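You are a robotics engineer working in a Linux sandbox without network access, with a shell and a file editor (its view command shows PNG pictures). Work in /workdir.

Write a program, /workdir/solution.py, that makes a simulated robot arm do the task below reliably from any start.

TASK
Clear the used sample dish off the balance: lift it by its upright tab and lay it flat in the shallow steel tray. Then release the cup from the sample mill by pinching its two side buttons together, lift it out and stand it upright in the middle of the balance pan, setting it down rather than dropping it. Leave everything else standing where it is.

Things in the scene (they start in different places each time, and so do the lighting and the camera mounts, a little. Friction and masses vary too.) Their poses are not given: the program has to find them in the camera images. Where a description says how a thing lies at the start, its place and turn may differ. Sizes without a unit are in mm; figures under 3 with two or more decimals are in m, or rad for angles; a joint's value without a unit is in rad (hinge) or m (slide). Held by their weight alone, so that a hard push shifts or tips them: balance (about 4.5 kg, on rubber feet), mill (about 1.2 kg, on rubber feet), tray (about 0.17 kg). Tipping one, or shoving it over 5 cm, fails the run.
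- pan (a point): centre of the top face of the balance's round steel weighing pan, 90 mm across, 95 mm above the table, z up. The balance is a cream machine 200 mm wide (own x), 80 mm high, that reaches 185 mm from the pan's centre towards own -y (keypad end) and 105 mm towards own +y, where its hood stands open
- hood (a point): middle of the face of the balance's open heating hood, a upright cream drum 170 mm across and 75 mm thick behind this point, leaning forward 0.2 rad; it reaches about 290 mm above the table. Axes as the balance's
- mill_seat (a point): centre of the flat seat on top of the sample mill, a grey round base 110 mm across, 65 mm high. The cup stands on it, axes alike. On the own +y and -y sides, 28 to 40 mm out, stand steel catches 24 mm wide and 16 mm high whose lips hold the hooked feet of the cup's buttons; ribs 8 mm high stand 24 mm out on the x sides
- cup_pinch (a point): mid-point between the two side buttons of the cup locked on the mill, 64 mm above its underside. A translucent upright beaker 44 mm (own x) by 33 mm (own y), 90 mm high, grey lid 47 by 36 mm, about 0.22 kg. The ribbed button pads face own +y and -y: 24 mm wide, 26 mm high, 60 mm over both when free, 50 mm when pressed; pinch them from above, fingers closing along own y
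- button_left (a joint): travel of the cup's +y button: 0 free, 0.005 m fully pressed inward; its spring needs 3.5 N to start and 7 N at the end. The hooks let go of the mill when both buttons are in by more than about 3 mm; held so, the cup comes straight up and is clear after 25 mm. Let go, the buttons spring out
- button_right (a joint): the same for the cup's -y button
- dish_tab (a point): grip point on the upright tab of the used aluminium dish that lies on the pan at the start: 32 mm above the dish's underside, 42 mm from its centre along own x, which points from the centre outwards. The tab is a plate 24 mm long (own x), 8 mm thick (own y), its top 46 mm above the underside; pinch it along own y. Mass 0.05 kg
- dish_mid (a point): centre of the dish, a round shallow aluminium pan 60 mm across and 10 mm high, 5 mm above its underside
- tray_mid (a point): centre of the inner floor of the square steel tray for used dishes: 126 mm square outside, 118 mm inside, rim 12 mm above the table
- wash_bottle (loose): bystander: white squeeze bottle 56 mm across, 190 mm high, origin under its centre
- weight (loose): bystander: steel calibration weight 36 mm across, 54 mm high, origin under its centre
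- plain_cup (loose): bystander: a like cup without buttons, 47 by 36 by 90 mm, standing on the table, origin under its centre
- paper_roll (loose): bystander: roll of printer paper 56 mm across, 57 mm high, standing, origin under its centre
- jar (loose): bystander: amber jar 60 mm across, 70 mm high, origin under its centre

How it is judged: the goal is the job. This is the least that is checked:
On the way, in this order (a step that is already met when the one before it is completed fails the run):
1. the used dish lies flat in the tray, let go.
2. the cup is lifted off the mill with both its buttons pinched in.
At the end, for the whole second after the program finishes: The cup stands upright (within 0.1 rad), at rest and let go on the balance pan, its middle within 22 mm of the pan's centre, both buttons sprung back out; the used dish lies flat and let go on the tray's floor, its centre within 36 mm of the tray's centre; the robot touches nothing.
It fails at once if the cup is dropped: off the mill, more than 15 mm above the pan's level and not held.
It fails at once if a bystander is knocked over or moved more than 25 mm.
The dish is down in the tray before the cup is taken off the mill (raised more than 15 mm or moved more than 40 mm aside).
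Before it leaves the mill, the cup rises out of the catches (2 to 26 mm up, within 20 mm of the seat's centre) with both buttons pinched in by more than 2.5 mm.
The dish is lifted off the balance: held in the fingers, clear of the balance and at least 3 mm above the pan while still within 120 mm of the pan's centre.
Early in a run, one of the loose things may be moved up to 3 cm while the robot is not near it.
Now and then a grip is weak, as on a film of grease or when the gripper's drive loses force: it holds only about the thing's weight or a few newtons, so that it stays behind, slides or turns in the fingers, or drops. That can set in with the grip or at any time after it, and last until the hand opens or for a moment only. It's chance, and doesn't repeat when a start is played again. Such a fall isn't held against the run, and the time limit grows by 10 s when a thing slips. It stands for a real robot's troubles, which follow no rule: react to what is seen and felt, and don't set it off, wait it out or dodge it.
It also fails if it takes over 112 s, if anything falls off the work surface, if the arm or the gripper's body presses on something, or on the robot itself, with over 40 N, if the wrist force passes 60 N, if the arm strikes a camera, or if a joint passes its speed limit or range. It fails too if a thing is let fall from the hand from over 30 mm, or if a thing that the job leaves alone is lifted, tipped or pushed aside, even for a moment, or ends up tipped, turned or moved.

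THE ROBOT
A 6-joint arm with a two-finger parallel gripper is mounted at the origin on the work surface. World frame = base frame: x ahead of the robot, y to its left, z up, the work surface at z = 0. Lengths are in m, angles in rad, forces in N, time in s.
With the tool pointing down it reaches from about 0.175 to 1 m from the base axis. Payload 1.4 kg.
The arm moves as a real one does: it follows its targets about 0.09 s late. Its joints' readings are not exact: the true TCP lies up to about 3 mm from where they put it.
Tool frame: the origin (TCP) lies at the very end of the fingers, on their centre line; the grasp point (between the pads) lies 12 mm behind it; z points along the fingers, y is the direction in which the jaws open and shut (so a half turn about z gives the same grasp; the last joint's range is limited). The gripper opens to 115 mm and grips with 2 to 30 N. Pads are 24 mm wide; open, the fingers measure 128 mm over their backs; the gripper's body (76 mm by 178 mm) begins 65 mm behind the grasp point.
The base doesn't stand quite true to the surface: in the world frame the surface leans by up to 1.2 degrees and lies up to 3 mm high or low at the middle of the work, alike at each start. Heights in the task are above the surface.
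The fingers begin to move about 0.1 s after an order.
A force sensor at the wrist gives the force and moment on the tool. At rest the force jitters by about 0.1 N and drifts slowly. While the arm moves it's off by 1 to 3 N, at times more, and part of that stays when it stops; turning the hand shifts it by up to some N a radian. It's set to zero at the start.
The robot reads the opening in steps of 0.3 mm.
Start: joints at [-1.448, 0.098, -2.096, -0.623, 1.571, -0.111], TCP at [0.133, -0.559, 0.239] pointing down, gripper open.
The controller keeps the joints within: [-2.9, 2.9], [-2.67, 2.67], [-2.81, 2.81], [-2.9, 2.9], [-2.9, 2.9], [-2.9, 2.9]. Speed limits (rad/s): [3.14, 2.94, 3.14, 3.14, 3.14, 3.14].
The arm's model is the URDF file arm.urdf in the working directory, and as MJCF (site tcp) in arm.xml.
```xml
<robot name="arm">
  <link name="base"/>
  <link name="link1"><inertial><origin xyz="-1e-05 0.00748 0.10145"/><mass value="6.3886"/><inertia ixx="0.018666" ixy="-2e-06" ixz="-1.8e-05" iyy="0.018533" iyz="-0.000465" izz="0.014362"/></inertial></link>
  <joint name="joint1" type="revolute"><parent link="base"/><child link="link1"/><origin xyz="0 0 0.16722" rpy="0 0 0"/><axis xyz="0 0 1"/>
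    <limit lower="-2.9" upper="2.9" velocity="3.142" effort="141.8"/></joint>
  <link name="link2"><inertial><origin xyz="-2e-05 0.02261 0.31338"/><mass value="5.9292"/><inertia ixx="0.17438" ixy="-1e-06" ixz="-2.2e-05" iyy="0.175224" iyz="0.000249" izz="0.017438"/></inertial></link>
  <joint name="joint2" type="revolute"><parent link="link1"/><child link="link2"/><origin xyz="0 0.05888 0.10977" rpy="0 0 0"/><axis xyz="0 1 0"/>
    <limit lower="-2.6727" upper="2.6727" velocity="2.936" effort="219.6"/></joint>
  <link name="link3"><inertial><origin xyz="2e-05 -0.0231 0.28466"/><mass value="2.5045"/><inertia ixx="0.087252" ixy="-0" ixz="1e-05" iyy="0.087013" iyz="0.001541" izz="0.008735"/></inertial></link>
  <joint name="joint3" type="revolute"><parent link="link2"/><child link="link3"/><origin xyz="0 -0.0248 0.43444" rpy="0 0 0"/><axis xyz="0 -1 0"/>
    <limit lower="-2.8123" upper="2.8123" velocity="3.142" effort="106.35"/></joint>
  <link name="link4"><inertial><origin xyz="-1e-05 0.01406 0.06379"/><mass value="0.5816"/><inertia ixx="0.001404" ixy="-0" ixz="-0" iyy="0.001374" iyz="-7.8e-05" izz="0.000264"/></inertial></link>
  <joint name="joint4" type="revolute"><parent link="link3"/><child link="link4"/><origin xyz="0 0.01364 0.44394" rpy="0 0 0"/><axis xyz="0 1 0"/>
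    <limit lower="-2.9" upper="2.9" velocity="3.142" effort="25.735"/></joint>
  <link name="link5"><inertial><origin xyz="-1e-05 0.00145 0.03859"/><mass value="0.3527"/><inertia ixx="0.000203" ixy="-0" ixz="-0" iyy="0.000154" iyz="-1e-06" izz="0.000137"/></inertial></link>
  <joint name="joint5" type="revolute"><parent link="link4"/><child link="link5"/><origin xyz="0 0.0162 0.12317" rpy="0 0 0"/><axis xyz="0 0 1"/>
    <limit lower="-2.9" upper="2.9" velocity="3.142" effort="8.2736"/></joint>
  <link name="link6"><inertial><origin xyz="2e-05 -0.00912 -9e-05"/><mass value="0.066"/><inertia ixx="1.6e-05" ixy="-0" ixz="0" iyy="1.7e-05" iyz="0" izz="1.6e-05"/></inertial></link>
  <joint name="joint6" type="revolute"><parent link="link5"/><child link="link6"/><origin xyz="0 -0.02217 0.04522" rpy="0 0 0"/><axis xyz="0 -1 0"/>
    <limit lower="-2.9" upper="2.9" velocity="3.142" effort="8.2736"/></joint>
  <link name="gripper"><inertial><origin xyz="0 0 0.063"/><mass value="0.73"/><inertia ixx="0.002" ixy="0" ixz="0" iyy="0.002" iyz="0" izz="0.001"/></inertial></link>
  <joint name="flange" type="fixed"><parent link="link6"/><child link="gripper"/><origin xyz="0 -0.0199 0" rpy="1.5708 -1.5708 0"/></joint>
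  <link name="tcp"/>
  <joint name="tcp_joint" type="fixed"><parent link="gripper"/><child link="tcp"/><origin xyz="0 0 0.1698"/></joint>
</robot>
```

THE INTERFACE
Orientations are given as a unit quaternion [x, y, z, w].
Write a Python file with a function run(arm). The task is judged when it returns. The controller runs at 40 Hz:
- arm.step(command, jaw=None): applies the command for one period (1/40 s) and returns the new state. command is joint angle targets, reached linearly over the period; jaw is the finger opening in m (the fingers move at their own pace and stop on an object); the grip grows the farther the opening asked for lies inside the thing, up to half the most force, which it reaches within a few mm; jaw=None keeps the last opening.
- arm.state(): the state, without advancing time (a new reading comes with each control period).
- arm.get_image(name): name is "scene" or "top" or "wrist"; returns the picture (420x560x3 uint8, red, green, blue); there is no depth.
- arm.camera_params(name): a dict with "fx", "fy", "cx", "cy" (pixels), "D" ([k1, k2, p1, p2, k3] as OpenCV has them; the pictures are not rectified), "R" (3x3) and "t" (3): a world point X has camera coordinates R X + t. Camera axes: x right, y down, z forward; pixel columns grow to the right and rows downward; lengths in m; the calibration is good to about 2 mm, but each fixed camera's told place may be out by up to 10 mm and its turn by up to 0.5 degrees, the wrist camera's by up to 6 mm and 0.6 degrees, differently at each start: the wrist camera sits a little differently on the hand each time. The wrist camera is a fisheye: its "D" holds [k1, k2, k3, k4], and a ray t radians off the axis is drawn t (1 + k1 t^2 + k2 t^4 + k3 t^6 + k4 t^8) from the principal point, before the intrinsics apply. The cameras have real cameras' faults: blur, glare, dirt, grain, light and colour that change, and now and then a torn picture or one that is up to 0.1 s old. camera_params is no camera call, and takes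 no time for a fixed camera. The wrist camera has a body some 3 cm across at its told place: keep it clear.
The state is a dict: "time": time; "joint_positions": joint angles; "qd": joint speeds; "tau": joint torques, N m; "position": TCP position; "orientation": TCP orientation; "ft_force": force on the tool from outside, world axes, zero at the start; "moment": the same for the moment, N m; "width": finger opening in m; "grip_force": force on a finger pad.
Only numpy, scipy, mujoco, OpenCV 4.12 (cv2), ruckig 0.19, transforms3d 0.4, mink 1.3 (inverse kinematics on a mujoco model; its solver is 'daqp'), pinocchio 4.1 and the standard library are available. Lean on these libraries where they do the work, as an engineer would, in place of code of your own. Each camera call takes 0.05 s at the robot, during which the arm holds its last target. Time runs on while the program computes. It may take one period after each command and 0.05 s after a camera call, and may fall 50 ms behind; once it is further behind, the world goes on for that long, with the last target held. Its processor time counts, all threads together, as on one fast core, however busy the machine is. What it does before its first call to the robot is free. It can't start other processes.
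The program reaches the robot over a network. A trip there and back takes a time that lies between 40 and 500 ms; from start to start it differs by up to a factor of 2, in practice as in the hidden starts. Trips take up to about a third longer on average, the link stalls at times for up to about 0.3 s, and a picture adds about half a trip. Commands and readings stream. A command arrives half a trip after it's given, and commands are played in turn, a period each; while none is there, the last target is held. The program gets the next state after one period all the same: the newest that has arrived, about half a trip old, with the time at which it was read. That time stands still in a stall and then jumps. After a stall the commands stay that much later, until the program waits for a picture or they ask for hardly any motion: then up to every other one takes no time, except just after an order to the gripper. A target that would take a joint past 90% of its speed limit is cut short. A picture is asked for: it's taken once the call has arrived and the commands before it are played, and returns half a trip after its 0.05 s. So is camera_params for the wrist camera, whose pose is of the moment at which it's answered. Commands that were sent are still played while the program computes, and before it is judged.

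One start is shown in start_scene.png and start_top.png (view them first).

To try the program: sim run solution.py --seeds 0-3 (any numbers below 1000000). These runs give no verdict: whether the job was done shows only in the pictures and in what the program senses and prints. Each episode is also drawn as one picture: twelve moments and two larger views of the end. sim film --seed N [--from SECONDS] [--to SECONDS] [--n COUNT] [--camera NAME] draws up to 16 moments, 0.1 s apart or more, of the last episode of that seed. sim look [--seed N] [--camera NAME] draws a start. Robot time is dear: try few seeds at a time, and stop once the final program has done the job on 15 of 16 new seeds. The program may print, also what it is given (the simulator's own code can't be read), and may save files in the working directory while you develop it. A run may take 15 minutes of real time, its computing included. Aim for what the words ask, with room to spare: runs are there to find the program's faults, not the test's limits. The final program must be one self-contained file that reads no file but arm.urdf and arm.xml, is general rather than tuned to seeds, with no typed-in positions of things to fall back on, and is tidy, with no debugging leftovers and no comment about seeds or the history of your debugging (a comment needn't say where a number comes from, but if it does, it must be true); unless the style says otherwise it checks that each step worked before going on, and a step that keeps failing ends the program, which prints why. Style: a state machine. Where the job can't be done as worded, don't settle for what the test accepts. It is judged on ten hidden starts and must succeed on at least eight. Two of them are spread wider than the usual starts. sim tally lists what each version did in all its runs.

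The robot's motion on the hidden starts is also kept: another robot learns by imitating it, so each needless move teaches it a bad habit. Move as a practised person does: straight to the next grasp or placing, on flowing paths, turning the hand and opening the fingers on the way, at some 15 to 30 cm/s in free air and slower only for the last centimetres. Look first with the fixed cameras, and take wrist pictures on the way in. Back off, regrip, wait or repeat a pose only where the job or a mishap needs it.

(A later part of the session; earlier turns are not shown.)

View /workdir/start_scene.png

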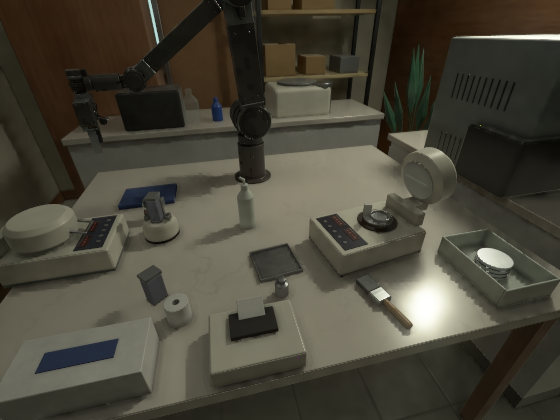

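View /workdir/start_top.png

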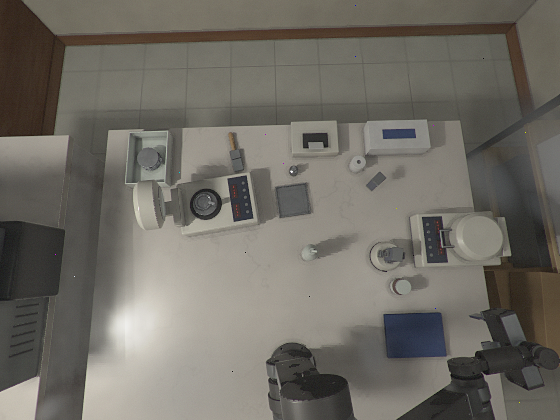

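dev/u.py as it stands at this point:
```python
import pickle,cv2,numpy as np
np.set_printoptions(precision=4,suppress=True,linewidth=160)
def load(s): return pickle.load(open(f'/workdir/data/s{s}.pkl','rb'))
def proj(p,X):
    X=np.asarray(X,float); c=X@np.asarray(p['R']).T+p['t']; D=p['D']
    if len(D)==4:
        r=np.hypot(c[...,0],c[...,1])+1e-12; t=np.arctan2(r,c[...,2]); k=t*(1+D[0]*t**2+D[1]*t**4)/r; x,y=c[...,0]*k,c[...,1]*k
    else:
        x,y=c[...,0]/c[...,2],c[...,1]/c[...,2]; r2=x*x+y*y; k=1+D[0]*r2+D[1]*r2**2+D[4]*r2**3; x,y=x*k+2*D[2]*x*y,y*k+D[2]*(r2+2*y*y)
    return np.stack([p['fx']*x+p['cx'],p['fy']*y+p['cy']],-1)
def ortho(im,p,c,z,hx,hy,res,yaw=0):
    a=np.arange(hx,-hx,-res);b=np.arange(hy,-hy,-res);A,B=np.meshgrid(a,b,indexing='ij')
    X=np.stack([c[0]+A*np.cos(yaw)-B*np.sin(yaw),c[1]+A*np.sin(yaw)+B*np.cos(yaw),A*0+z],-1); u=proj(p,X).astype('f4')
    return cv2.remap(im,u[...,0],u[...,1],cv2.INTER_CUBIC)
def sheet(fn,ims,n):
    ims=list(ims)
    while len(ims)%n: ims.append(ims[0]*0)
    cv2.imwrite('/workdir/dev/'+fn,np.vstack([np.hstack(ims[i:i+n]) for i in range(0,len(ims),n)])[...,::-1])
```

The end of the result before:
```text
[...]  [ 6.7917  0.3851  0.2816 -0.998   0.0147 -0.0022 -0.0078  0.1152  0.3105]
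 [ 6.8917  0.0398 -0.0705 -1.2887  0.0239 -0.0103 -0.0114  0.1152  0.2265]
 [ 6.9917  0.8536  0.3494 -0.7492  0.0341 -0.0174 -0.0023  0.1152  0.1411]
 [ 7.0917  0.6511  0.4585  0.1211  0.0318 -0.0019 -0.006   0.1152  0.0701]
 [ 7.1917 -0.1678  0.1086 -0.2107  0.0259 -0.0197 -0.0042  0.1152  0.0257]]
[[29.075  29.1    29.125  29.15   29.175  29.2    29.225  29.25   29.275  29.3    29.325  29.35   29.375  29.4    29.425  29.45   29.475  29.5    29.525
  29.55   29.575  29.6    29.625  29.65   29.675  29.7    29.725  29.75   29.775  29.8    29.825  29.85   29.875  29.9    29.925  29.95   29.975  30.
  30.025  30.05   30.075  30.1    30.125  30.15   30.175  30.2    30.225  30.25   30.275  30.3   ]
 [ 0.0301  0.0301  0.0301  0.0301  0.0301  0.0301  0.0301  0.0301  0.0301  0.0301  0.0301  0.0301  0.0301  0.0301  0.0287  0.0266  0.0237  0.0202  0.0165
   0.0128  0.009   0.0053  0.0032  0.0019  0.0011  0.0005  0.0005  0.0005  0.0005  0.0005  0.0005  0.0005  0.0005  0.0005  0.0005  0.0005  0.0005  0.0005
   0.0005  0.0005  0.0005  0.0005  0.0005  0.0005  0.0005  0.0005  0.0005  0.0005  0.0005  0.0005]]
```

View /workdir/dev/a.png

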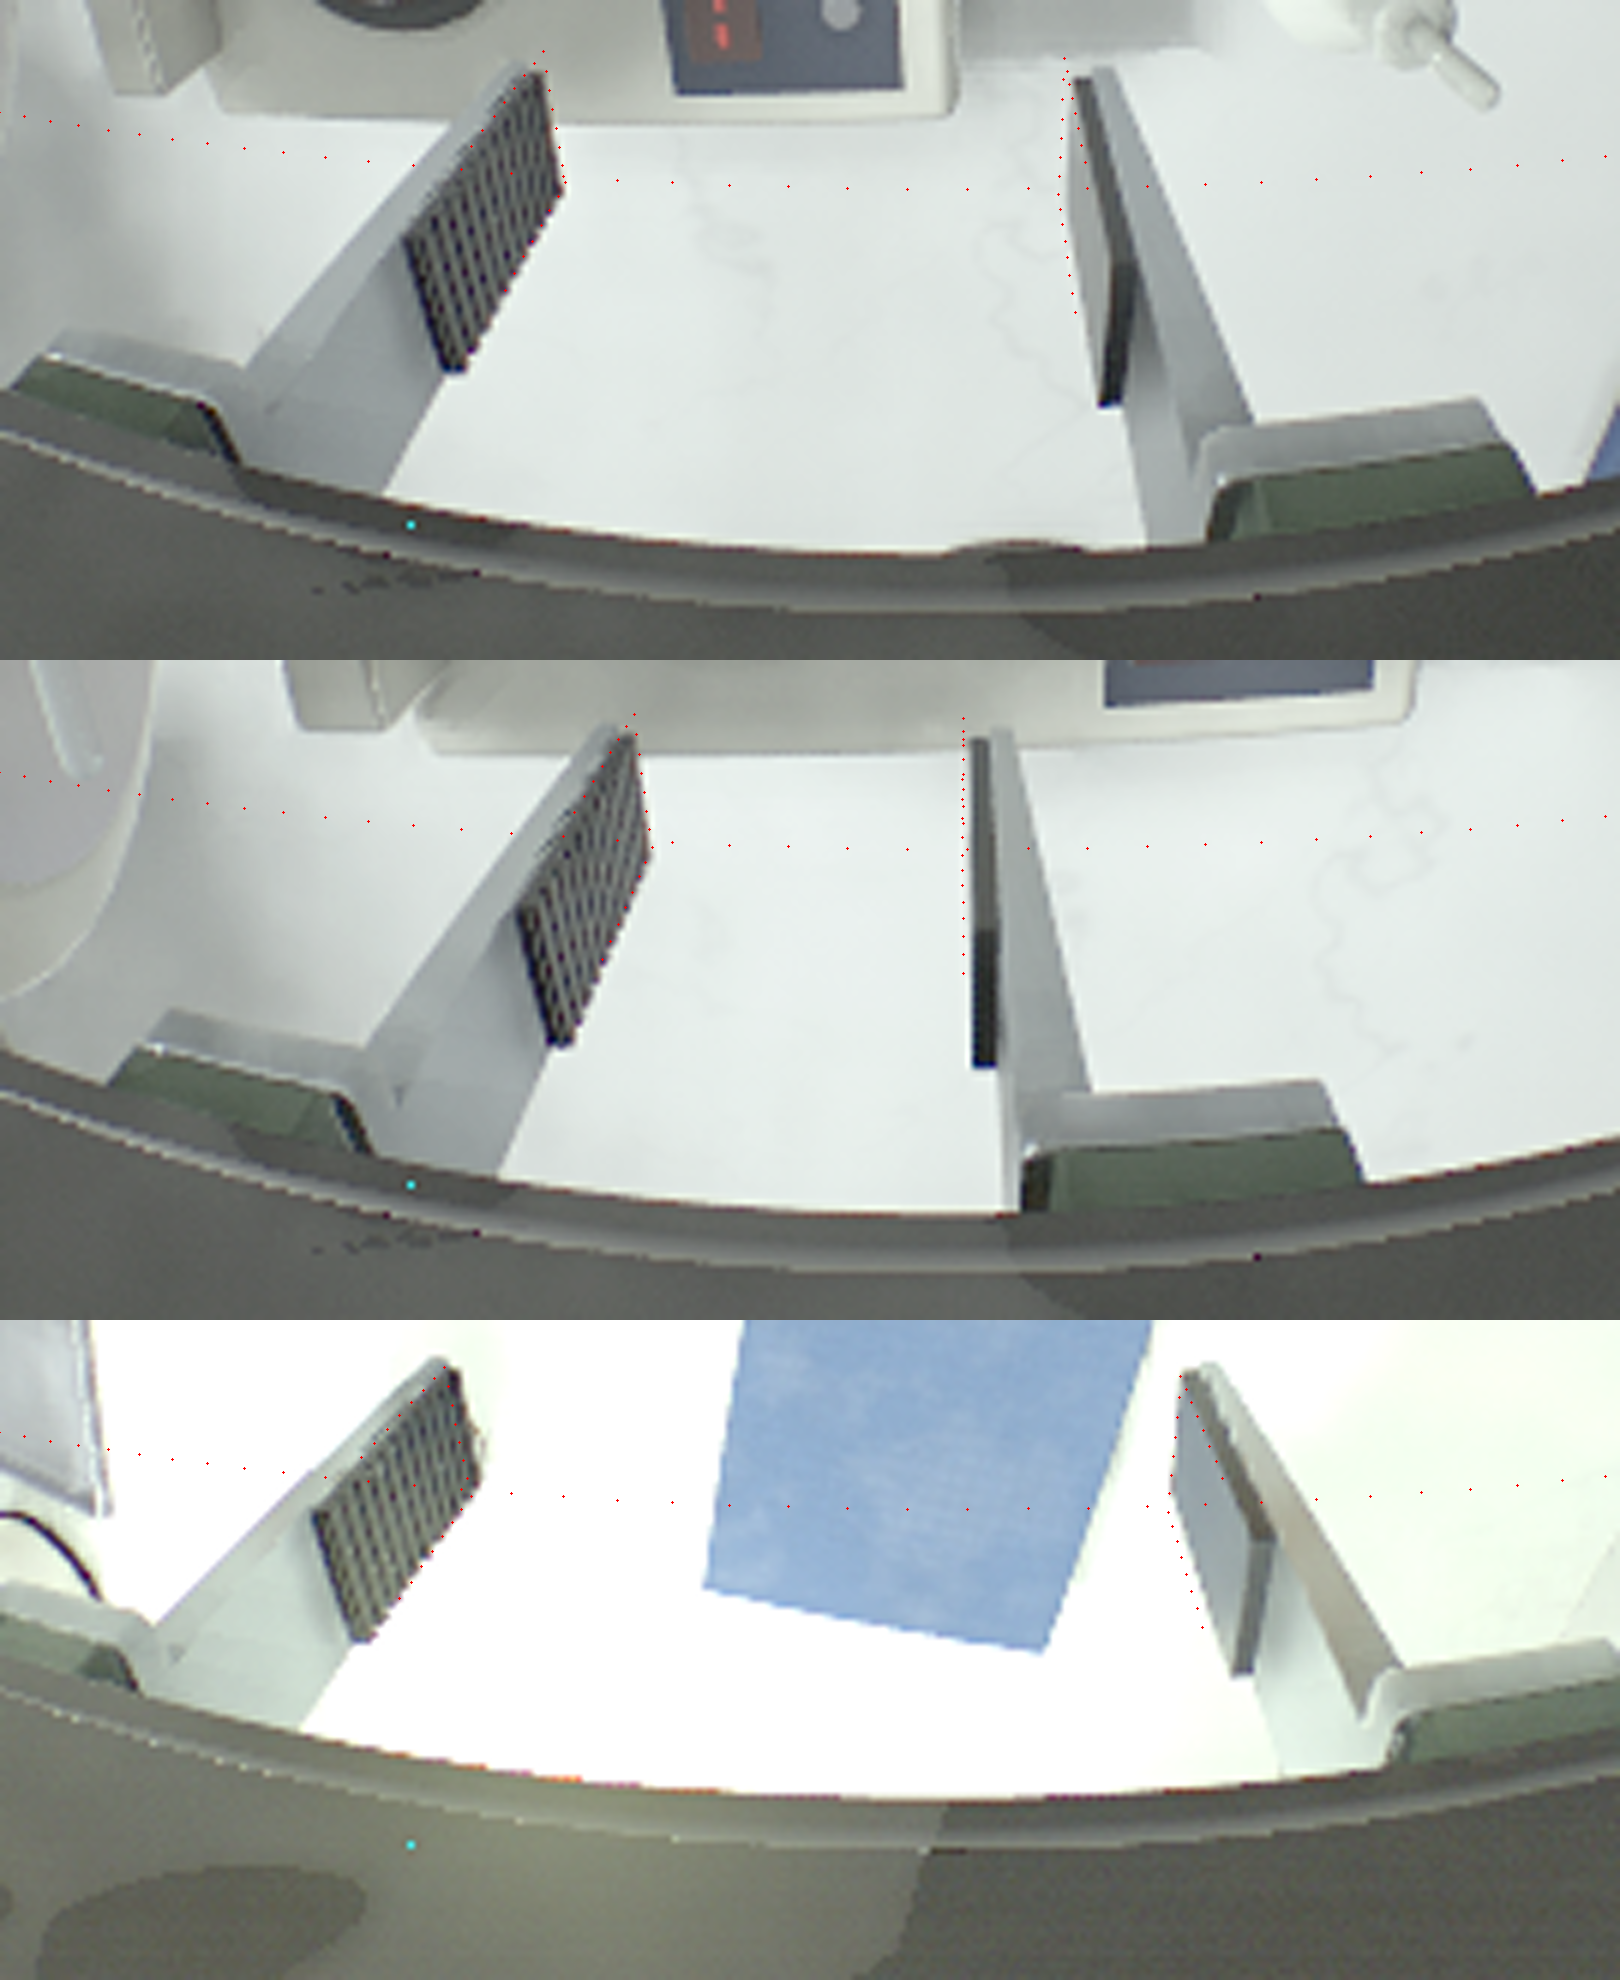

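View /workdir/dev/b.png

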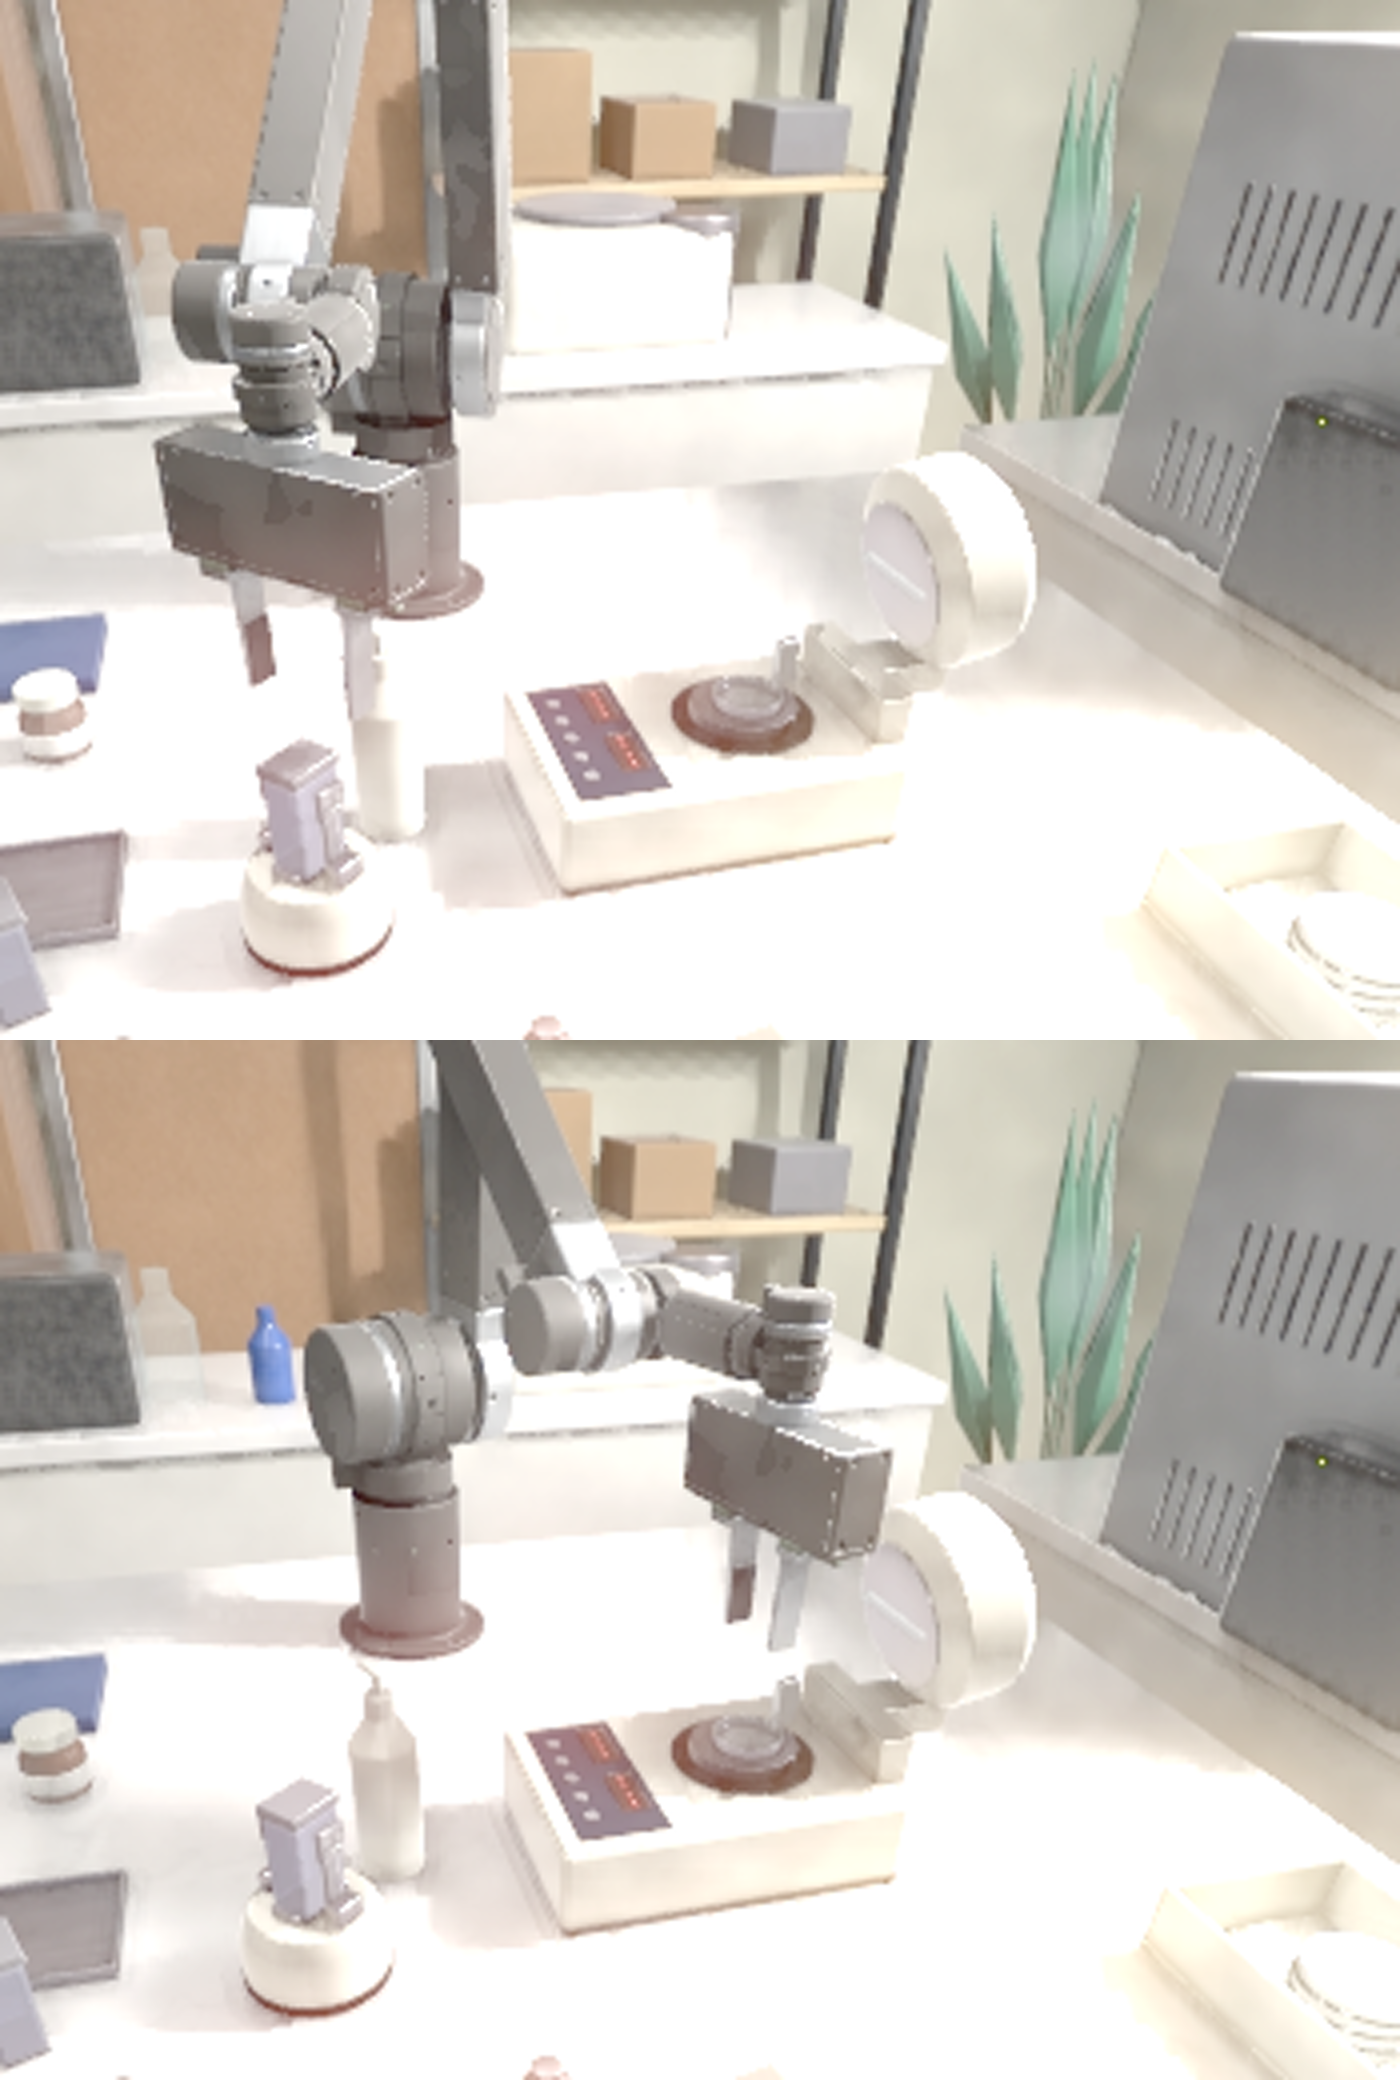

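```bash
cd /workdir/dev; cat > vis.py <<'E'
from dataclasses import dataclass

import cv2
import mink
import mujoco
import numpy as np
from scipy.interpolate import BSpline
from scipy.ndimage import gaussian_filter1d
from scipy.spatial.transform import Rotation

cv2.setNumThreads(1)
MM = 1e-3
UP = np.array([0.0, 0.0, 1.0])


# ---------------------------------------------------------------- geometry

def wrap(angle, period=2 * np.pi):
    return (angle + period / 2) % period - period / 2


def unit(v):
    return v / (np.linalg.norm(v, axis=-1, keepdims=True) + 1e-12)


def heading(yaw):
    return np.array([np.cos(yaw), np.sin(yaw), 0.0])


@dataclass
class Pose:
    """A frame: its origin p and its axes R."""
    p: np.ndarray
    R: np.ndarray

    @staticmethod
    def upright(p, yaw=0.0):
        return Pose(np.array(p, float), Rotation.from_rotvec(yaw * UP).as_matrix())

    @property
    def yaw(self):
        return np.arctan2(-self.R[0, 1], self.R[1, 1])

    @property
    def tilt(self):
        return np.arccos(np.clip(self.R[2, 2], -1, 1))

    def to_world(self, points):
        return np.asarray(points) @ self.R.T + self.p

    def to_own(self, points):
        return (np.asarray(points) - self.p) @ self.R

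    def inverse(self):
        return Pose(-self.p @ self.R, self.R.T)

    def __matmul__(self, other):
        return Pose(self.to_world(other.p), self.R @ other.R)

    def moved(self, delta):
        """Shifted by delta[:3] and turned by delta[3:], both along its own axes."""
        return self @ Pose(np.asarray(delta[:3]), Rotation.from_rotvec(delta[3:]).as_matrix())


# ---------------------------------------------------------------- edge models

DARK, BRIGHT, EITHER = 1, -1, 0


class Shape:
    """A thing as convex solids with sampled edges. Built in mm, kept in m."""

    def __init__(self, spacing):
        self.spacing = spacing
        self.rows = np.zeros((0, 15))   # point, tangent, two face normals, shade, two weights
        self.solids = []

    def line(self, a, b, face1, face2, shade, outline, crease=0.0):
        """An edge, weighted by `outline` if just one of its faces is in view, `crease` if both."""
        a, b = np.array(a, float), np.array(b, float)
        if outline or crease:
            n = max(1, round(np.linalg.norm(b - a) / self.spacing))
            points = a + np.outer((np.arange(n) + 0.5) / n, b - a)
            rest = np.r_[unit(b - a), face1, face2, shade, outline, crease]
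            self.rows = np.vstack([self.rows, np.c_[points * MM, np.tile(rest, (n, 1))]])
        return self

    def prism(self, low, high, shade=EITHER, top=1.0, side=1.0, foot=1.0, crease=0.5, solid=True):
        """A convex solid between two counter-clockwise level polygons."""
        n = len(low)
        faces = unit(np.cross(np.roll(low, -1, 0) - low, high - low))
        for i in range(n):
            j = (i + 1) % n
            self.line(high[i], high[j], UP, faces[i], shade, top, top * crease)
            self.line(low[i], low[j], -UP, faces[i], shade, foot)
            self.line(low[i], high[i], faces[i - 1], faces[i], shade, side,
                      side * crease if n == 4 else 0.0)
        if solid:
            normals = np.vstack([faces, UP, -UP])
            self.solids.append((normals, (normals * np.vstack([low, high[0], low[0]])).sum(1) * MM))
        return self

    def box(self, x, y, z, **look):
        return self.prism(rectangle(x, y, z[0]), rectangle(x, y, z[1]), **look)

    def drum(self, radii, z, **look):
        n = int(np.clip(2 * np.pi * max(radii) / self.spacing, 16, 48))
        return self.prism(circle(radii[0], z[0], n), circle(radii[1], z[1], n), **look)

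    def mark(self, polygon, shade, weight=1.0):
        """The outline of a level patch, which is seen from above only."""
        for a, b in zip(polygon, np.roll(polygon, -1, 0)):
            self.line(a, b, UP, -UP + 1e-3 * unit(np.cross(b - a, UP)), shade, weight)
        return self

    def hides(self, points, eye):
        """Which points lie behind a solid, seen from the eye (all in the shape's frame)."""
        hidden = np.zeros(len(points), bool)
        rays = unit(eye - points)
        for normals, offsets in self.solids:
            along = rays @ normals.T + 1e-12
            reach = (offsets - 0.3 * MM - points @ normals.T) / along
            enter = np.where(along < 0, reach, 0).max(1)
            hidden |= np.maximum(enter, 0) < np.where(along > 0, reach, np.inf).min(1)
        return hidden

    def edges(self, eye):
        """Edge samples in view of the eye: points, tangents, outward directions, shades, weights."""
        r = self.rows
        sight = eye - r[:, :3]
        faces = ((sight * r[:, 6:9]).sum(1) > 0).astype(int) + ((sight * r[:, 9:12]).sum(1) > 0)
        weight = np.choose(faces, [0.0, r[:, 13], r[:, 14]])
        keep = np.flatnonzero(weight > 0)
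        keep = keep[~self.hides(r[keep, :3], eye)]
        r = r[keep]
        return (r[:, :3], r[:, 3:6], unit(r[:, 6:9] + r[:, 9:12]),
                r[:, 12] * (faces[keep] == 1), weight[keep])


def span(size):
    return (-size / 2, size / 2) if np.isscalar(size) else sorted(size)


def rectangle(x, y, z):
    (x0, x1), (y0, y1) = span(x), span(y)
    return np.array([[x0, y0, z], [x1, y0, z], [x1, y1, z], [x0, y1, z]], float)


def circle(radius, z, n=40):
    a = np.arange(n) * 2 * np.pi / n
    radius = radius * 2 / (1 + np.cos(np.pi / n))
    return np.c_[radius * np.cos(a), radius * np.sin(a), np.full(n, z)]


def balance_shape(spacing):
    """Origin on the table under the pan's centre."""
    s = Shape(spacing)
    s.drum((61, 61), (80, 83), shade=DARK, side=0, crease=0)
    s.drum((45, 45), (92, 95), shade=BRIGHT, side=0, foot=0, crease=1, top=0.5)
    return s.mark(rectangle(172, (-170, -94), 81), DARK)


def dish_shape(spacing):
    """Origin under the dish's centre."""
    s = Shape(spacing)
    s.mark(circle(30, 10, round(190 / spacing)), BRIGHT)
    s.mark(circle(24.5, 10, round(150 / spacing)), DARK, 0.5)
    return s.box((30, 54), 8, (8, 46), foot=0.5, top=1.5, side=1.5)


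def tray_shape(spacing):
    s = Shape(spacing)
    return s.box(126, 126, (0, 12), shade=DARK, side=0, crease=0)


def add_cup(s, z, buttons=True):
    s.box(44, 33, (z, z + 83), shade=DARK, top=0, foot=0.3, side=0.7, crease=0.3)
    s.box(47, 36, (z + 83, z + 90), shade=DARK, top=1.5)
    for side in (-1, 1) if buttons else ():
        s.box(24, (side * 25, side * 30), (z + 51, z + 77), shade=DARK, crease=0.3)
    return s


def mill_shape(spacing, with_cup=True):
    """Origin on the table under the seat's centre."""
    s = Shape(spacing)
    s.drum((55, 55), (0, 7), shade=DARK, top=0, side=0, solid=False)
    s.drum((55, 55), (7, 45), shade=BRIGHT, top=0, side=0.4)
    s.drum((55, 46), (45, 65), top=0.3, side=0.3, foot=0)
    for side in (-1, 1):
        s.box(24, (side * 28, side * 40), (65, 81), shade=DARK, top=0.5, side=0.5, foot=0.5, crease=0)
    return add_cup(s, 65) if with_cup else s


def bottle_shape(spacing):
    s = Shape(spacing)
    s.drum((28, 28), (0, 120), top=0.5, crease=0)
    s.drum((28, 12), (120, 148), top=0, foot=0)
    return s.drum((12, 12), (148, 165), foot=0)


def hand_shape(width):
    """Finger pads at the given opening, in the tool frame."""
    s = Shape(2.5)
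    for side in (-1, 1):
        y = width / MM / 2
        s.box(PAD[0], (side * (y + PAD[3]), side * (y + PAD[4])), (PAD[1], PAD[2]), shade=DARK, crease=0)
    return s

PAD=[22,-39,-1,0,3]

# ---------------------------------------------------------------- pictures

class Lens:
    """Resamples a camera's pictures to an ideal pinhole's."""

    def __init__(self, params):
        K = np.array([[params["fx"], 0, params["cx"]], [0, params["fy"], params["cy"]], [0, 0, 1]])
        D = np.asarray(params["D"], float)
        if len(D) == 4:
            self.K = np.array([[210.0, 0, 330], [0, 210.0, 260], [0, 0, 1]])
            self.maps = cv2.fisheye.initUndistortRectifyMap(
                K, D, np.eye(3), self.K, (660, 440), cv2.CV_32FC1)
        else:
            self.K = K
            self.maps = cv2.initUndistortRectifyMap(K, D, None, K, (560, 420), cv2.CV_32FC1)
        self.pose = Pose(np.asarray(params["t"], float), np.asarray(params["R"], float)).inverse()


class View:
    """One picture, as contrast gradients, with the pose of the camera that took it."""
    DIRECTIONS = 16

    def __init__(self, image, lens, camera):
        self.K, self.camera = lens.K, camera
        self.blockers = []      # (shape, pose) of things that stand in the way
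        self.image = cv2.remap(image, *lens.maps, cv2.INTER_CUBIC, borderMode=cv2.BORDER_REPLICATE)
        grey = np.log(cv2.cvtColor(self.image.astype(np.float32), cv2.COLOR_RGB2GRAY) + 15)
        grey = cv2.GaussianBlur(grey, (0, 0), 0.6)
        self.gradient = np.dstack([cv2.Scharr(grey, -1, 1, 0), cv2.Scharr(grey, -1, 0, 1)]) / 32
        self.faint = 0.012 + 2 * np.median(np.abs(self.gradient[::3, ::3]))
        self.maps = {}

    def project(self, points):
        h = self.camera.to_own(points) @ self.K.T
        return h[..., :2] / np.maximum(h[..., 2:], 1e-3)

    def edges(self, shape, pose):
        """The shape's visible edge samples: world points, image normals, shades, weights."""
        points, tangents, outward, shade, weight = shape.edges(pose.to_own(self.camera.p))
        points = pose.to_world(points)
        uv = self.project(points)
        along = self.project(points + MM * tangents @ pose.R.T) - uv
        normal = unit(along[:, ::-1] * [1, -1])
        out = self.project(points + MM * outward @ pose.R.T) - uv
        normal *= np.where((normal * out).sum(1) < 0, -1, 1)[:, None]
        length = np.linalg.norm(along, axis=1)
        weight = weight * np.minimum(1, 2 * length / (length.max(initial=0) + 1e-9))
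        keep = np.all((uv > 3) & (uv < np.array(self.image.shape[1::-1]) - 4), axis=1)
        for other, place in self.blockers:
            keep &= ~other.hides(place.to_own(points), place.to_own(self.camera.p))
        return points[keep], normal[keep], shade[keep], weight[keep]

    def responses(self, slack):
        """Edge strength near each pixel: one map per signed direction, then per unsigned one."""
        if slack not in self.maps:
            n = self.DIRECTIONS
            size, angle = cv2.cartToPolar(*cv2.split(self.gradient))
            strength = (255 * size ** 2 / (size ** 2 + (1.5 * self.faint) ** 2)).astype(np.uint8)
            sector = (angle * (2 * n / (2 * np.pi))).astype(np.uint8)
            kernel = cv2.getStructuringElement(cv2.MORPH_ELLIPSE, (2 * slack + 1,) * 2)
            maps = []
            for k in range(n):
                off = wrap((np.arange(256) + 0.5) * np.pi / n - k * 2 * np.pi / n)
                match = (255 * np.exp(-(off / 0.42) ** 4)).astype(np.uint8)
                m = cv2.multiply(strength, cv2.LUT(sector, match), scale=1 / 255)
                maps.append(cv2.blur(cv2.dilate(m, kernel), (3, 3)))
            maps += [np.maximum(maps[k], maps[k + n // 2]) for k in range(n // 2)]
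            maps = np.stack(maps)
            clutter = np.stack([cv2.blur(m, (21, 21)) for m in maps])
            self.maps[slack] = maps.astype(np.int16) - clutter // 2
        return self.maps[slack]

    def score_shifts(self, shape, pose, shifts, slack):
        """How well the shape's edges are met at the pose shifted by each of the world vectors."""
        points, normal, shade, weight = self.edges(shape, pose)
        if len(points) < 8:
            return np.zeros(len(shifts))
        maps, n = self.responses(slack), self.DIRECTIONS
        k = np.round(np.arctan2(normal[:, 1], normal[:, 0]) * n / (2 * np.pi)).astype(np.int32)
        k = np.where(shade == EITHER, n + k % (n // 2), (k + (shade == BRIGHT) * (n // 2)) % n)
        a = (self.camera.to_own(points) @ self.K.T).astype(np.float32)
        b = (shifts @ self.camera.R @ self.K.T).astype(np.float32)
        depth = a[:, 2, None] + b[:, 2]
        _, rows, cols = maps.shape
        u = np.clip((a[:, 0, None] + b[:, 0]) / depth + 0.5, 0, cols - 1).astype(np.int32)
        v = np.clip((a[:, 1, None] + b[:, 1]) / depth + 0.5, 0, rows - 1).astype(np.int32)
        found = maps.take((k.astype(np.int32)[:, None] * rows + v) * cols + u)
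        return weight.astype(np.float32) @ found / (255 * weight.sum())

    def nearest_edges(self, uv, normal, shade, reach):
        """Signed distance along each normal to the best edge within reach, and its strength."""
        steps = np.arange(-reach - 0.5, reach + 0.6, 0.5)
        at = (uv[:, None] + steps[:, None] * normal[:, None]).astype(np.float32)
        g = cv2.remap(self.gradient, at, None, cv2.INTER_CUBIC)
        across = (g * normal[:, None]).sum(2)
        slope = np.where(shade[:, None] == EITHER, np.abs(across), across * shade[:, None])
        before, mid, after = slope[:, :-2], slope[:, 1:-1], slope[:, 2:]
        peak = (mid > before) & (mid >= after) & (mid > 0.8 * np.linalg.norm(g[:, 1:-1], axis=2))
        strength = peak * mid ** 2 / (mid ** 2 + self.faint ** 2)
        offset = steps[1:-1] + 0.25 * (before - after) / np.minimum(before - 2 * mid + after, -1e-9)
        merit = peak * np.sqrt(np.abs(mid)) * np.exp(-(steps[1:-1] / reach) ** 2 * 1.5)
        pick = np.arange(len(uv)), merit.argmax(1)
        return np.where(peak[pick], offset[pick], 0), strength[pick]


@dataclass
class Fit:
    pose: Pose
    score: float


def refine(shape, pose, views, freedom, reaches=(3, 2, 1.5, 1.5)):
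    """Robust Gauss-Newton fit of the shape's edges to the views.

    freedom: how far the pose may be out along and about its own axes (0 holds an axis).
    """
    freedom = np.asarray(freedom, float)
    axes = np.flatnonzero(freedom)
    total, score = np.zeros(len(axes)), 0.0
    for reach in reaches:
        rows = []
        for view in views:
            points, normal, shade, weight = view.edges(shape, pose)
            if not len(points):
                continue
            uv, own = view.project(points), pose.to_own(points)
            offset, strength = view.nearest_edges(uv, normal, shade, reach)
            motions = np.array([np.tile(e, (len(own), 1)) for e in np.eye(3)]
                               + [np.cross(e, own) for e in np.eye(3)])[axes]
            moved = view.project(points + 1e-5 * motions @ pose.R.T) - uv
            rows.append(np.c_[(moved * normal).sum(2).T * freedom[axes] / 1e-5,
                              offset, strength, weight])
        if not rows:
            return Fit(pose, 0.0)
        rows = np.vstack(rows)
        J, (offset, strength, weight) = rows[:, :-3], rows[:, -3:].T
        step = np.zeros(len(axes))
        for scale in (reach, reach / 2, reach / 3, reach / 3):
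            w = weight * strength / (1 + ((offset - J @ step) / scale) ** 2) ** 2
            step = np.linalg.solve(J.T * w @ J + np.eye(len(axes)), J.T @ (w * offset) - total)
        total += step
        delta = np.zeros(6)
        delta[axes] = step * freedom[axes]
        pose = pose.moved(delta)
        score = weight @ (strength * np.exp(-(offset - J @ step) ** 2 / 1.2)) / weight.sum()
    return Fit(pose, score)


def score_grid(shape, view, centre, half, step, yaws, slack, tile=0.25):
    """Scores of the upright shape over a level grid: (yaws, nx, ny), and the grid's points."""
    xs, ys = (np.arange(-h, h + step / 2, step) for h in np.broadcast_to(half, 2))
    grid = np.asarray(centre) + np.dstack([*np.meshgrid(xs, ys, indexing="ij"),
                                           np.zeros((len(xs), len(ys)))])
    scores = np.zeros((len(yaws), len(xs), len(ys)), np.float32)
    for i in np.array_split(np.arange(len(xs)), np.ceil(len(xs) * step / tile)):
        for j in np.array_split(np.arange(len(ys)), np.ceil(len(ys) * step / tile)):
            cell = slice(i[0], i[-1] + 1), slice(j[0], j[-1] + 1)
            places = grid[cell].reshape(-1, 3)
            mid = places.mean(0)
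            for k, yaw in enumerate(yaws):
                scores[k][cell] = view.score_shifts(
                    shape, Pose.upright(mid, yaw), places - mid, slack).reshape(len(i), len(j))
    return scores, grid


def peaks(scores, grid, yaws, count, apart, turn_apart=np.inf):
    """The best-scoring poses that differ from each other in place or in turn."""
    scores, found = scores.copy(), []
    for _ in range(count):
        k, i, j = np.unravel_index(scores.argmax(), scores.shape)
        found.append(Fit(Pose.upright(grid[i, j], yaws[k]), scores[k, i, j]))
        near = np.linalg.norm(grid - grid[i, j], axis=2) < apart
        alike = np.abs(wrap(np.asarray(yaws) - yaws[k])) < turn_apart
        scores[alike[:, None, None] & near] = -1
    return found
E
cat > dv.py <<'E'
from u import *
from vis import *
def show(view,items,c,h,size=600):
    u=view.project(np.asarray(c,float)); x0,y0=int(u[0]-h),int(u[1]-h); k=size/(2*h)
    M=np.array([[k,0,-(x0-.5)*k-.5],[0,k,-(y0-.5)*k-.5]])
    o=cv2.warpAffine(view.image,M,(size,size),flags=cv2.INTER_CUBIC)
    o=np.clip(o*(235/np.percentile(o,97)),0,255).astype('u1')
    for sh,pose in items:
        P,n,s,w=view.edges(sh,pose)
        for q,ss in zip(view.project(P),s): cv2.circle(o,tuple(np.round(M@np.r_[q,1]).astype(int)),1+(size>=500),{1:(255,0,0),-1:(0,255,0),0:(0,120,255)}[int(ss)],-1)
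    return o
def mk(im,p): l=Lens(p); return View(im,l,l.pose)
def tool(s): return Pose(np.array(s['position']),Rotation.from_quat(s['orientation']).as_matrix())
E
cat > t1.py <<'E'
from dv import *
import vis
from scipy.optimize import minimize
# pad geometry
data=[]
for s in range(24):
    d=load(s); v=mk(d['wrist'][0],d['wrist_p']); v.camera=tool(d['state']).inverse()@v.camera; data.append((v,d['state']['width']))
I=Pose(np.zeros(3),np.eye(3))
def cal(v,w):
    sh=hand_shape(w)
    g=np.stack(np.meshgrid(*[np.arange(-6,6.1,1.5)*MM]*3),-1).reshape(-1,3)
    sc=v.score_shifts(sh,I,g,1)
    return refine(sh,Pose(g[sc.argmax()],np.eye(3)),[v],[.004]*3+[0,0,0])
F=[cal(*d) for d in data]
A=np.array([np.r_[f.pose.p*1e3,f.score] for f in F]);print(A,A.mean(0),A.std(0))
out,log=pickle.load(open('../data/ex.pkl','rb'))
for d in out:
    v=mk(d['im'],d['p']); v.camera=tool(d['s']).inverse()@v.camera; f=cal(v,d['s']['width']);print(d['s']['width'],f.pose.p*1e3,f.score)
sheet('a.png',[show(data[i][0],[(hand_shape(data[i][1]),F[i].pose)],[0,y,-.02],40) for i in (0,3,4) for y in(-.0575,.0575)],2)
E
python t1.py
```

View /workdir/dev/a.png

```text
[[-3.9144  2.7589 -3.5389  0.7415]
 [-3.22   -3.1666 -2.4107  0.7324]
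 [-5.0305  1.5235  1.1144  0.7198]
 [-0.0238  0.8714 -3.6994  0.7471]
 [ 0.1161  0.9934  3.4583  0.7378]
 [ 2.9624  2.3273 -5.4958  0.6706]
 [-0.6442  2.7047 -5.6769  0.735 ]
 [-1.1501 -0.6969 -1.8322  0.7337]
 [-1.9224 -1.512  -2.1177  0.7124]
 [-0.6194  3.1682 -2.0583  0.7581]
 [-4.3362 -2.921  -5.7321  0.7087]
 [-5.6069  2.4838  1.1585  0.7279]
 [ 1.6397  0.1502 -4.6028  0.7464]
 [-0.5599  3.6816 -3.2273  0.7409]
 [-2.9415  2.0742 -2.2122  0.7326]
 [ 0.5006 -4.7113 -4.2934  0.7237]
 [-3.6222 -0.3492 -4.3387  0.7008]
 [ 2.7717 -0.3592 -4.5322  0.7417]
 [-3.6156  1.4265 -4.7791  0.7662]
 [-1.8823 -2.5636 -0.1446  0.7244]
 [-0.2421  1.0035 -3.4578  0.752 ]
 [ 1.2196  0.9054 -2.1579  0.7436]
 [-3.0784  1.7089 -6.5449  0.7512]
 [-1.6098  1.1561 -5.7895  0.7437]] [-1.4504  0.5274 -3.038   0.733 ] [2.3121 2.1437 2.4371 0.02  ]
0.115178 [-0.0322  0.8416 -3.7073] 0.7081653038460919
0.115178 [-0.0339  0.8459 -3.7167] 0.7117275199551168
0.115178 [-0.04    0.8604 -3.7218] 0.7735327048071332
0.080066 [-0.2888  0.8593 -2.8802] 0.7518435560294557
0.080066 [-0.2276  0.8015 -2.8398] 0.6785739950164916
0.080066 [-0.364   0.845  -2.8648] 0.7738935582981057
0.080066 [-0.2531  0.85   -2.8999] 0.7776394642195461
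0.080066 [-0.1973  0.8878 -3.0168] 0.734953978083566
0.050008000000000004 [-0.5621  1.0868 -2.3643] 0.8337551562690058
0.050008000000000004 [ 0.3241  1.2306 -2.6427] 0.7326704929550713
0.030058 [-2.9089  0.0081  2.0265] 0.5165496902826918
0.000532 [-4.6616 -6.662   5.1937] 0.3227779929504372
```

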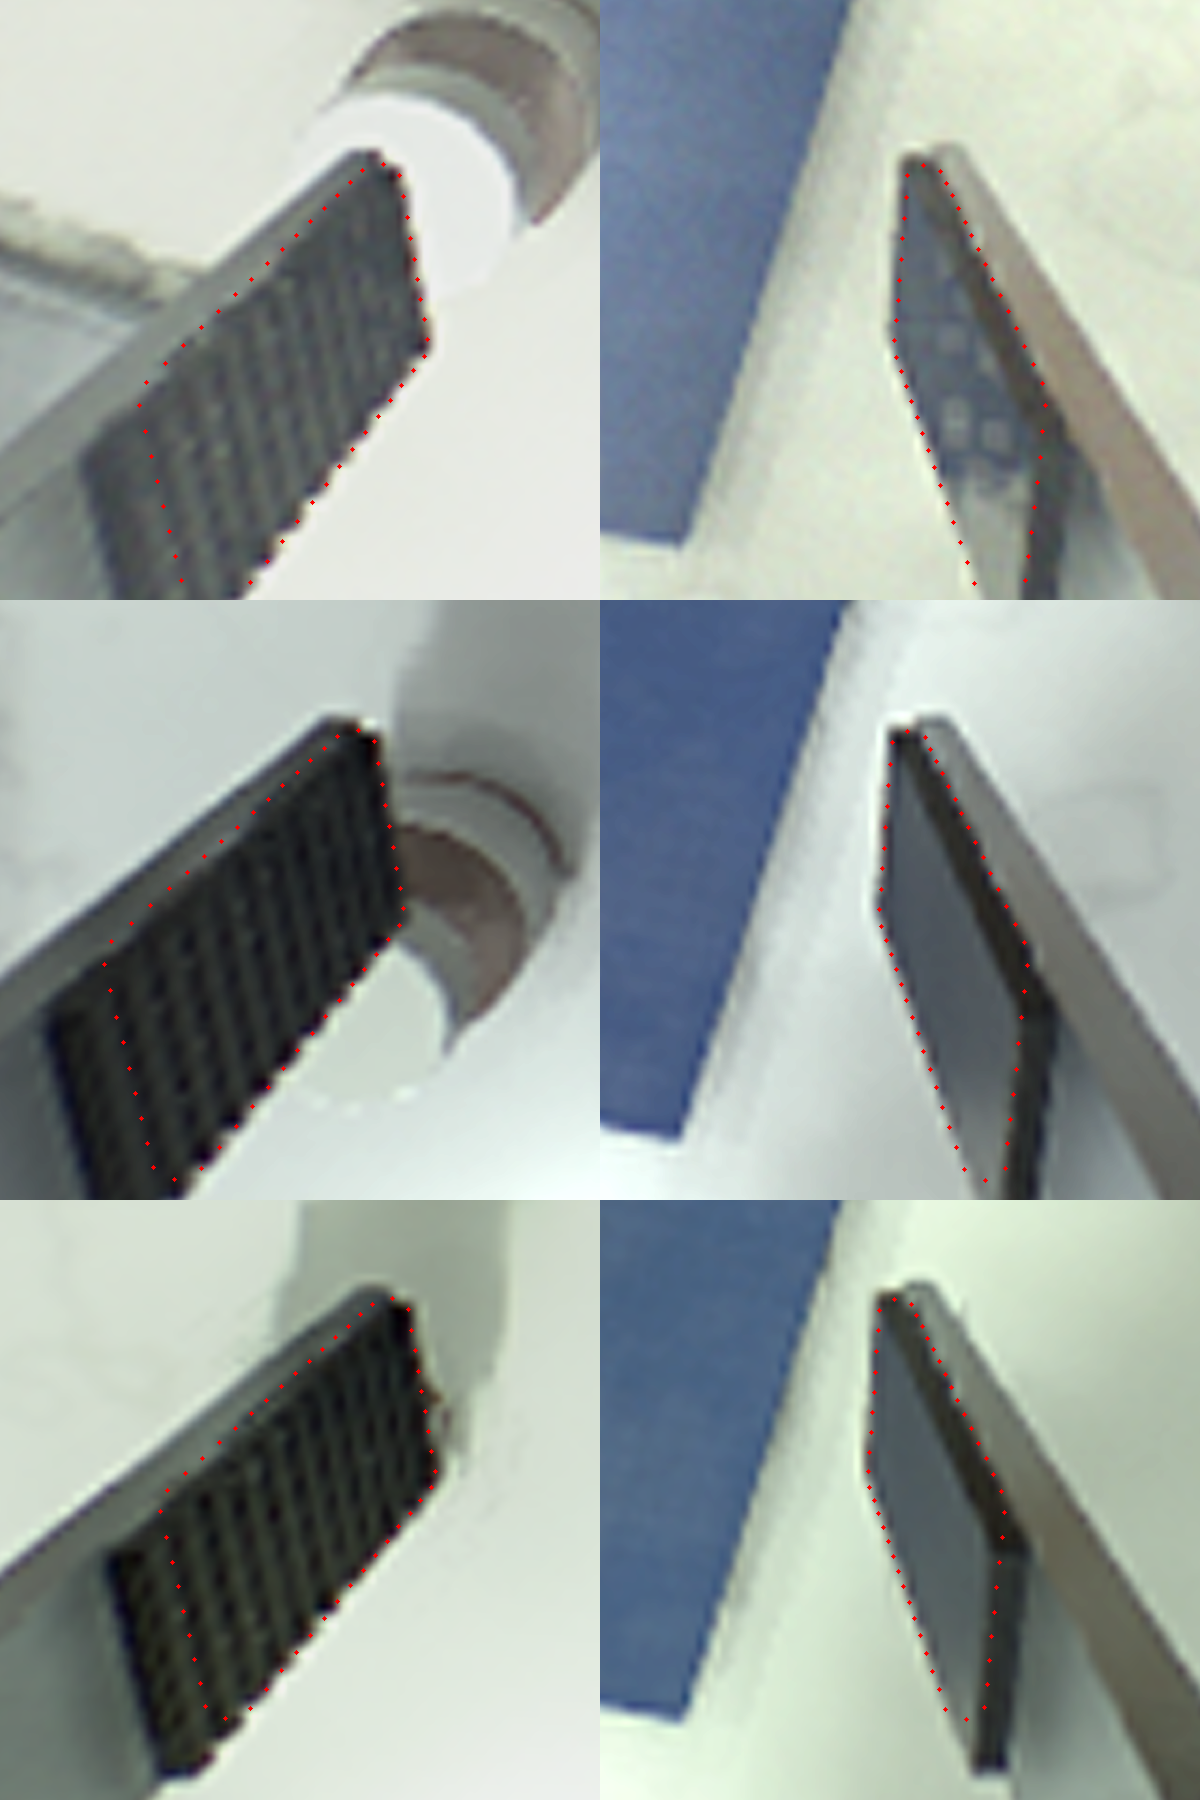

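```bash
cd /workdir/dev; python - <<'E'
s=open('vis.py').read()
a=s.index("        grey = np.log(");b=s.index("        self.faint")
s=s[:a]+'''        grey = cv2.cvtColor(self.image.astype(np.float32), cv2.COLOR_RGB2GRAY)
        grey, level = cv2.GaussianBlur(grey, (0, 0), 0.6), cv2.blur(grey, (11, 11)) + 15
        self.gradient = np.dstack([cv2.Scharr(grey, -1, 1, 0) / (32 * level),
                                   cv2.Scharr(grey, -1, 0, 1) / (32 * level)])
'''+s[b:]
s=s.replace("PAD=[22,-39,-1,0,3]","PAD=[22,-45,-1,0,3]")
open('vis.py','w').write(s)
E
cat >> t1.py <<'E'
for d in out[:9:1]:
    v=mk(d['im'],d['p']); v.camera=tool(d['s']).inverse()@v.camera; data.append((v,d['s']['width']))
F=[cal(*d) for d in data]
def ev(x):
    vis.PAD[:]=x; S={w:hand_shape(w) for w in set(w for v,w in data)}
    G=[refine(S[w],f.pose,[v],[.004]*3+[0,0,0],(2,1.5)) for (v,w),f in zip(data,F)]
    return np.array([np.r_[f.pose.p*1e3,f.score] for f in G])
def c(x):
    A=ev(x); return -A[:,3].mean()+.003*(A[:24,:3].mean(0)[[0,2]]**2).sum()+.05*A[24:,:3].var(0).sum()
x=np.array([22,-45,-1,0,3.])
r=minimize(c,x,method='Nelder-Mead',options=dict(initial_simplex=np.vstack([x,x+np.eye(5)*[1,1,-1,.5,.5]]),maxfev=250))
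A=ev(r.x);print(r.x,A[:24].mean(0),A[:24].std(0),'\n',A[24:])
E
python t1.py | tail -28
```

```text
 [-3.7154  1.482  -6.4648  0.7908]
 [-1.8674 -2.6191 -2.1024  0.7734]
 [-0.3323  1.1062 -4.8338  0.7846]
 [ 1.0775  0.9565 -3.4562  0.7771]
 [-3.0998  1.7047 -0.5676  0.7965]
 [-1.5706  1.1178 -6.8043  0.7819]] [-1.4829  0.5486 -3.5836  0.7804] [2.3206 2.1479 2.5022 0.0135]
0.115178 [-0.209   1.0027 -5.0661] 0.7335950700797558
0.115178 [-0.1834  0.996  -5.0369] 0.7463701943081462
0.115178 [-0.114   0.9931 -5.1177] 0.7870246118214591
0.080066 [-0.3676  0.9807 -4.7616] 0.808720599714592
0.080066 [-0.3752  0.928  -4.7011] 0.7010511030190734
0.080066 [-0.2938  0.9658 -4.7163] 0.8127455846214009
0.080066 [-0.3108  0.9523 -4.7146] 0.8284653928298149
0.080066 [-0.2957  0.9905 -4.7923] 0.7846889884681908
0.050008000000000004 [-0.466   1.0219 -4.5171] 0.910695945134553
0.050008000000000004 [-0.2506  1.0182 -4.7323] 0.813900422324388
0.030058 [-1.0049  0.9059 -4.0895] 0.5975043679072629
0.000532 [-5.1193 -3.9429  1.6919] 0.3592167997434098
[ 21.1049 -47.6444  -1.7469  -0.1872   2.9827] [-1.4464  0.6514 -1.1116  0.8964] [2.3447 2.1408 2.5166 0.0232] 
 [[-0.2634  1.0754 -2.5231  0.8679]
 [-0.2053  1.0657 -2.5021  0.8815]
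 [-0.1354  1.0714 -2.543   0.9066]
 [-0.2897  1.0556 -2.4218  0.8602]
 [-0.3867  1.039  -2.4561  0.7993]
 [-0.257   1.0393 -2.3682  0.8623]
 [-0.3186  1.0434 -2.382   0.8859]
 [-0.2316  1.0552 -2.5122  0.8463]
 [-0.2304  1.0921 -2.3747  0.9142]]
```

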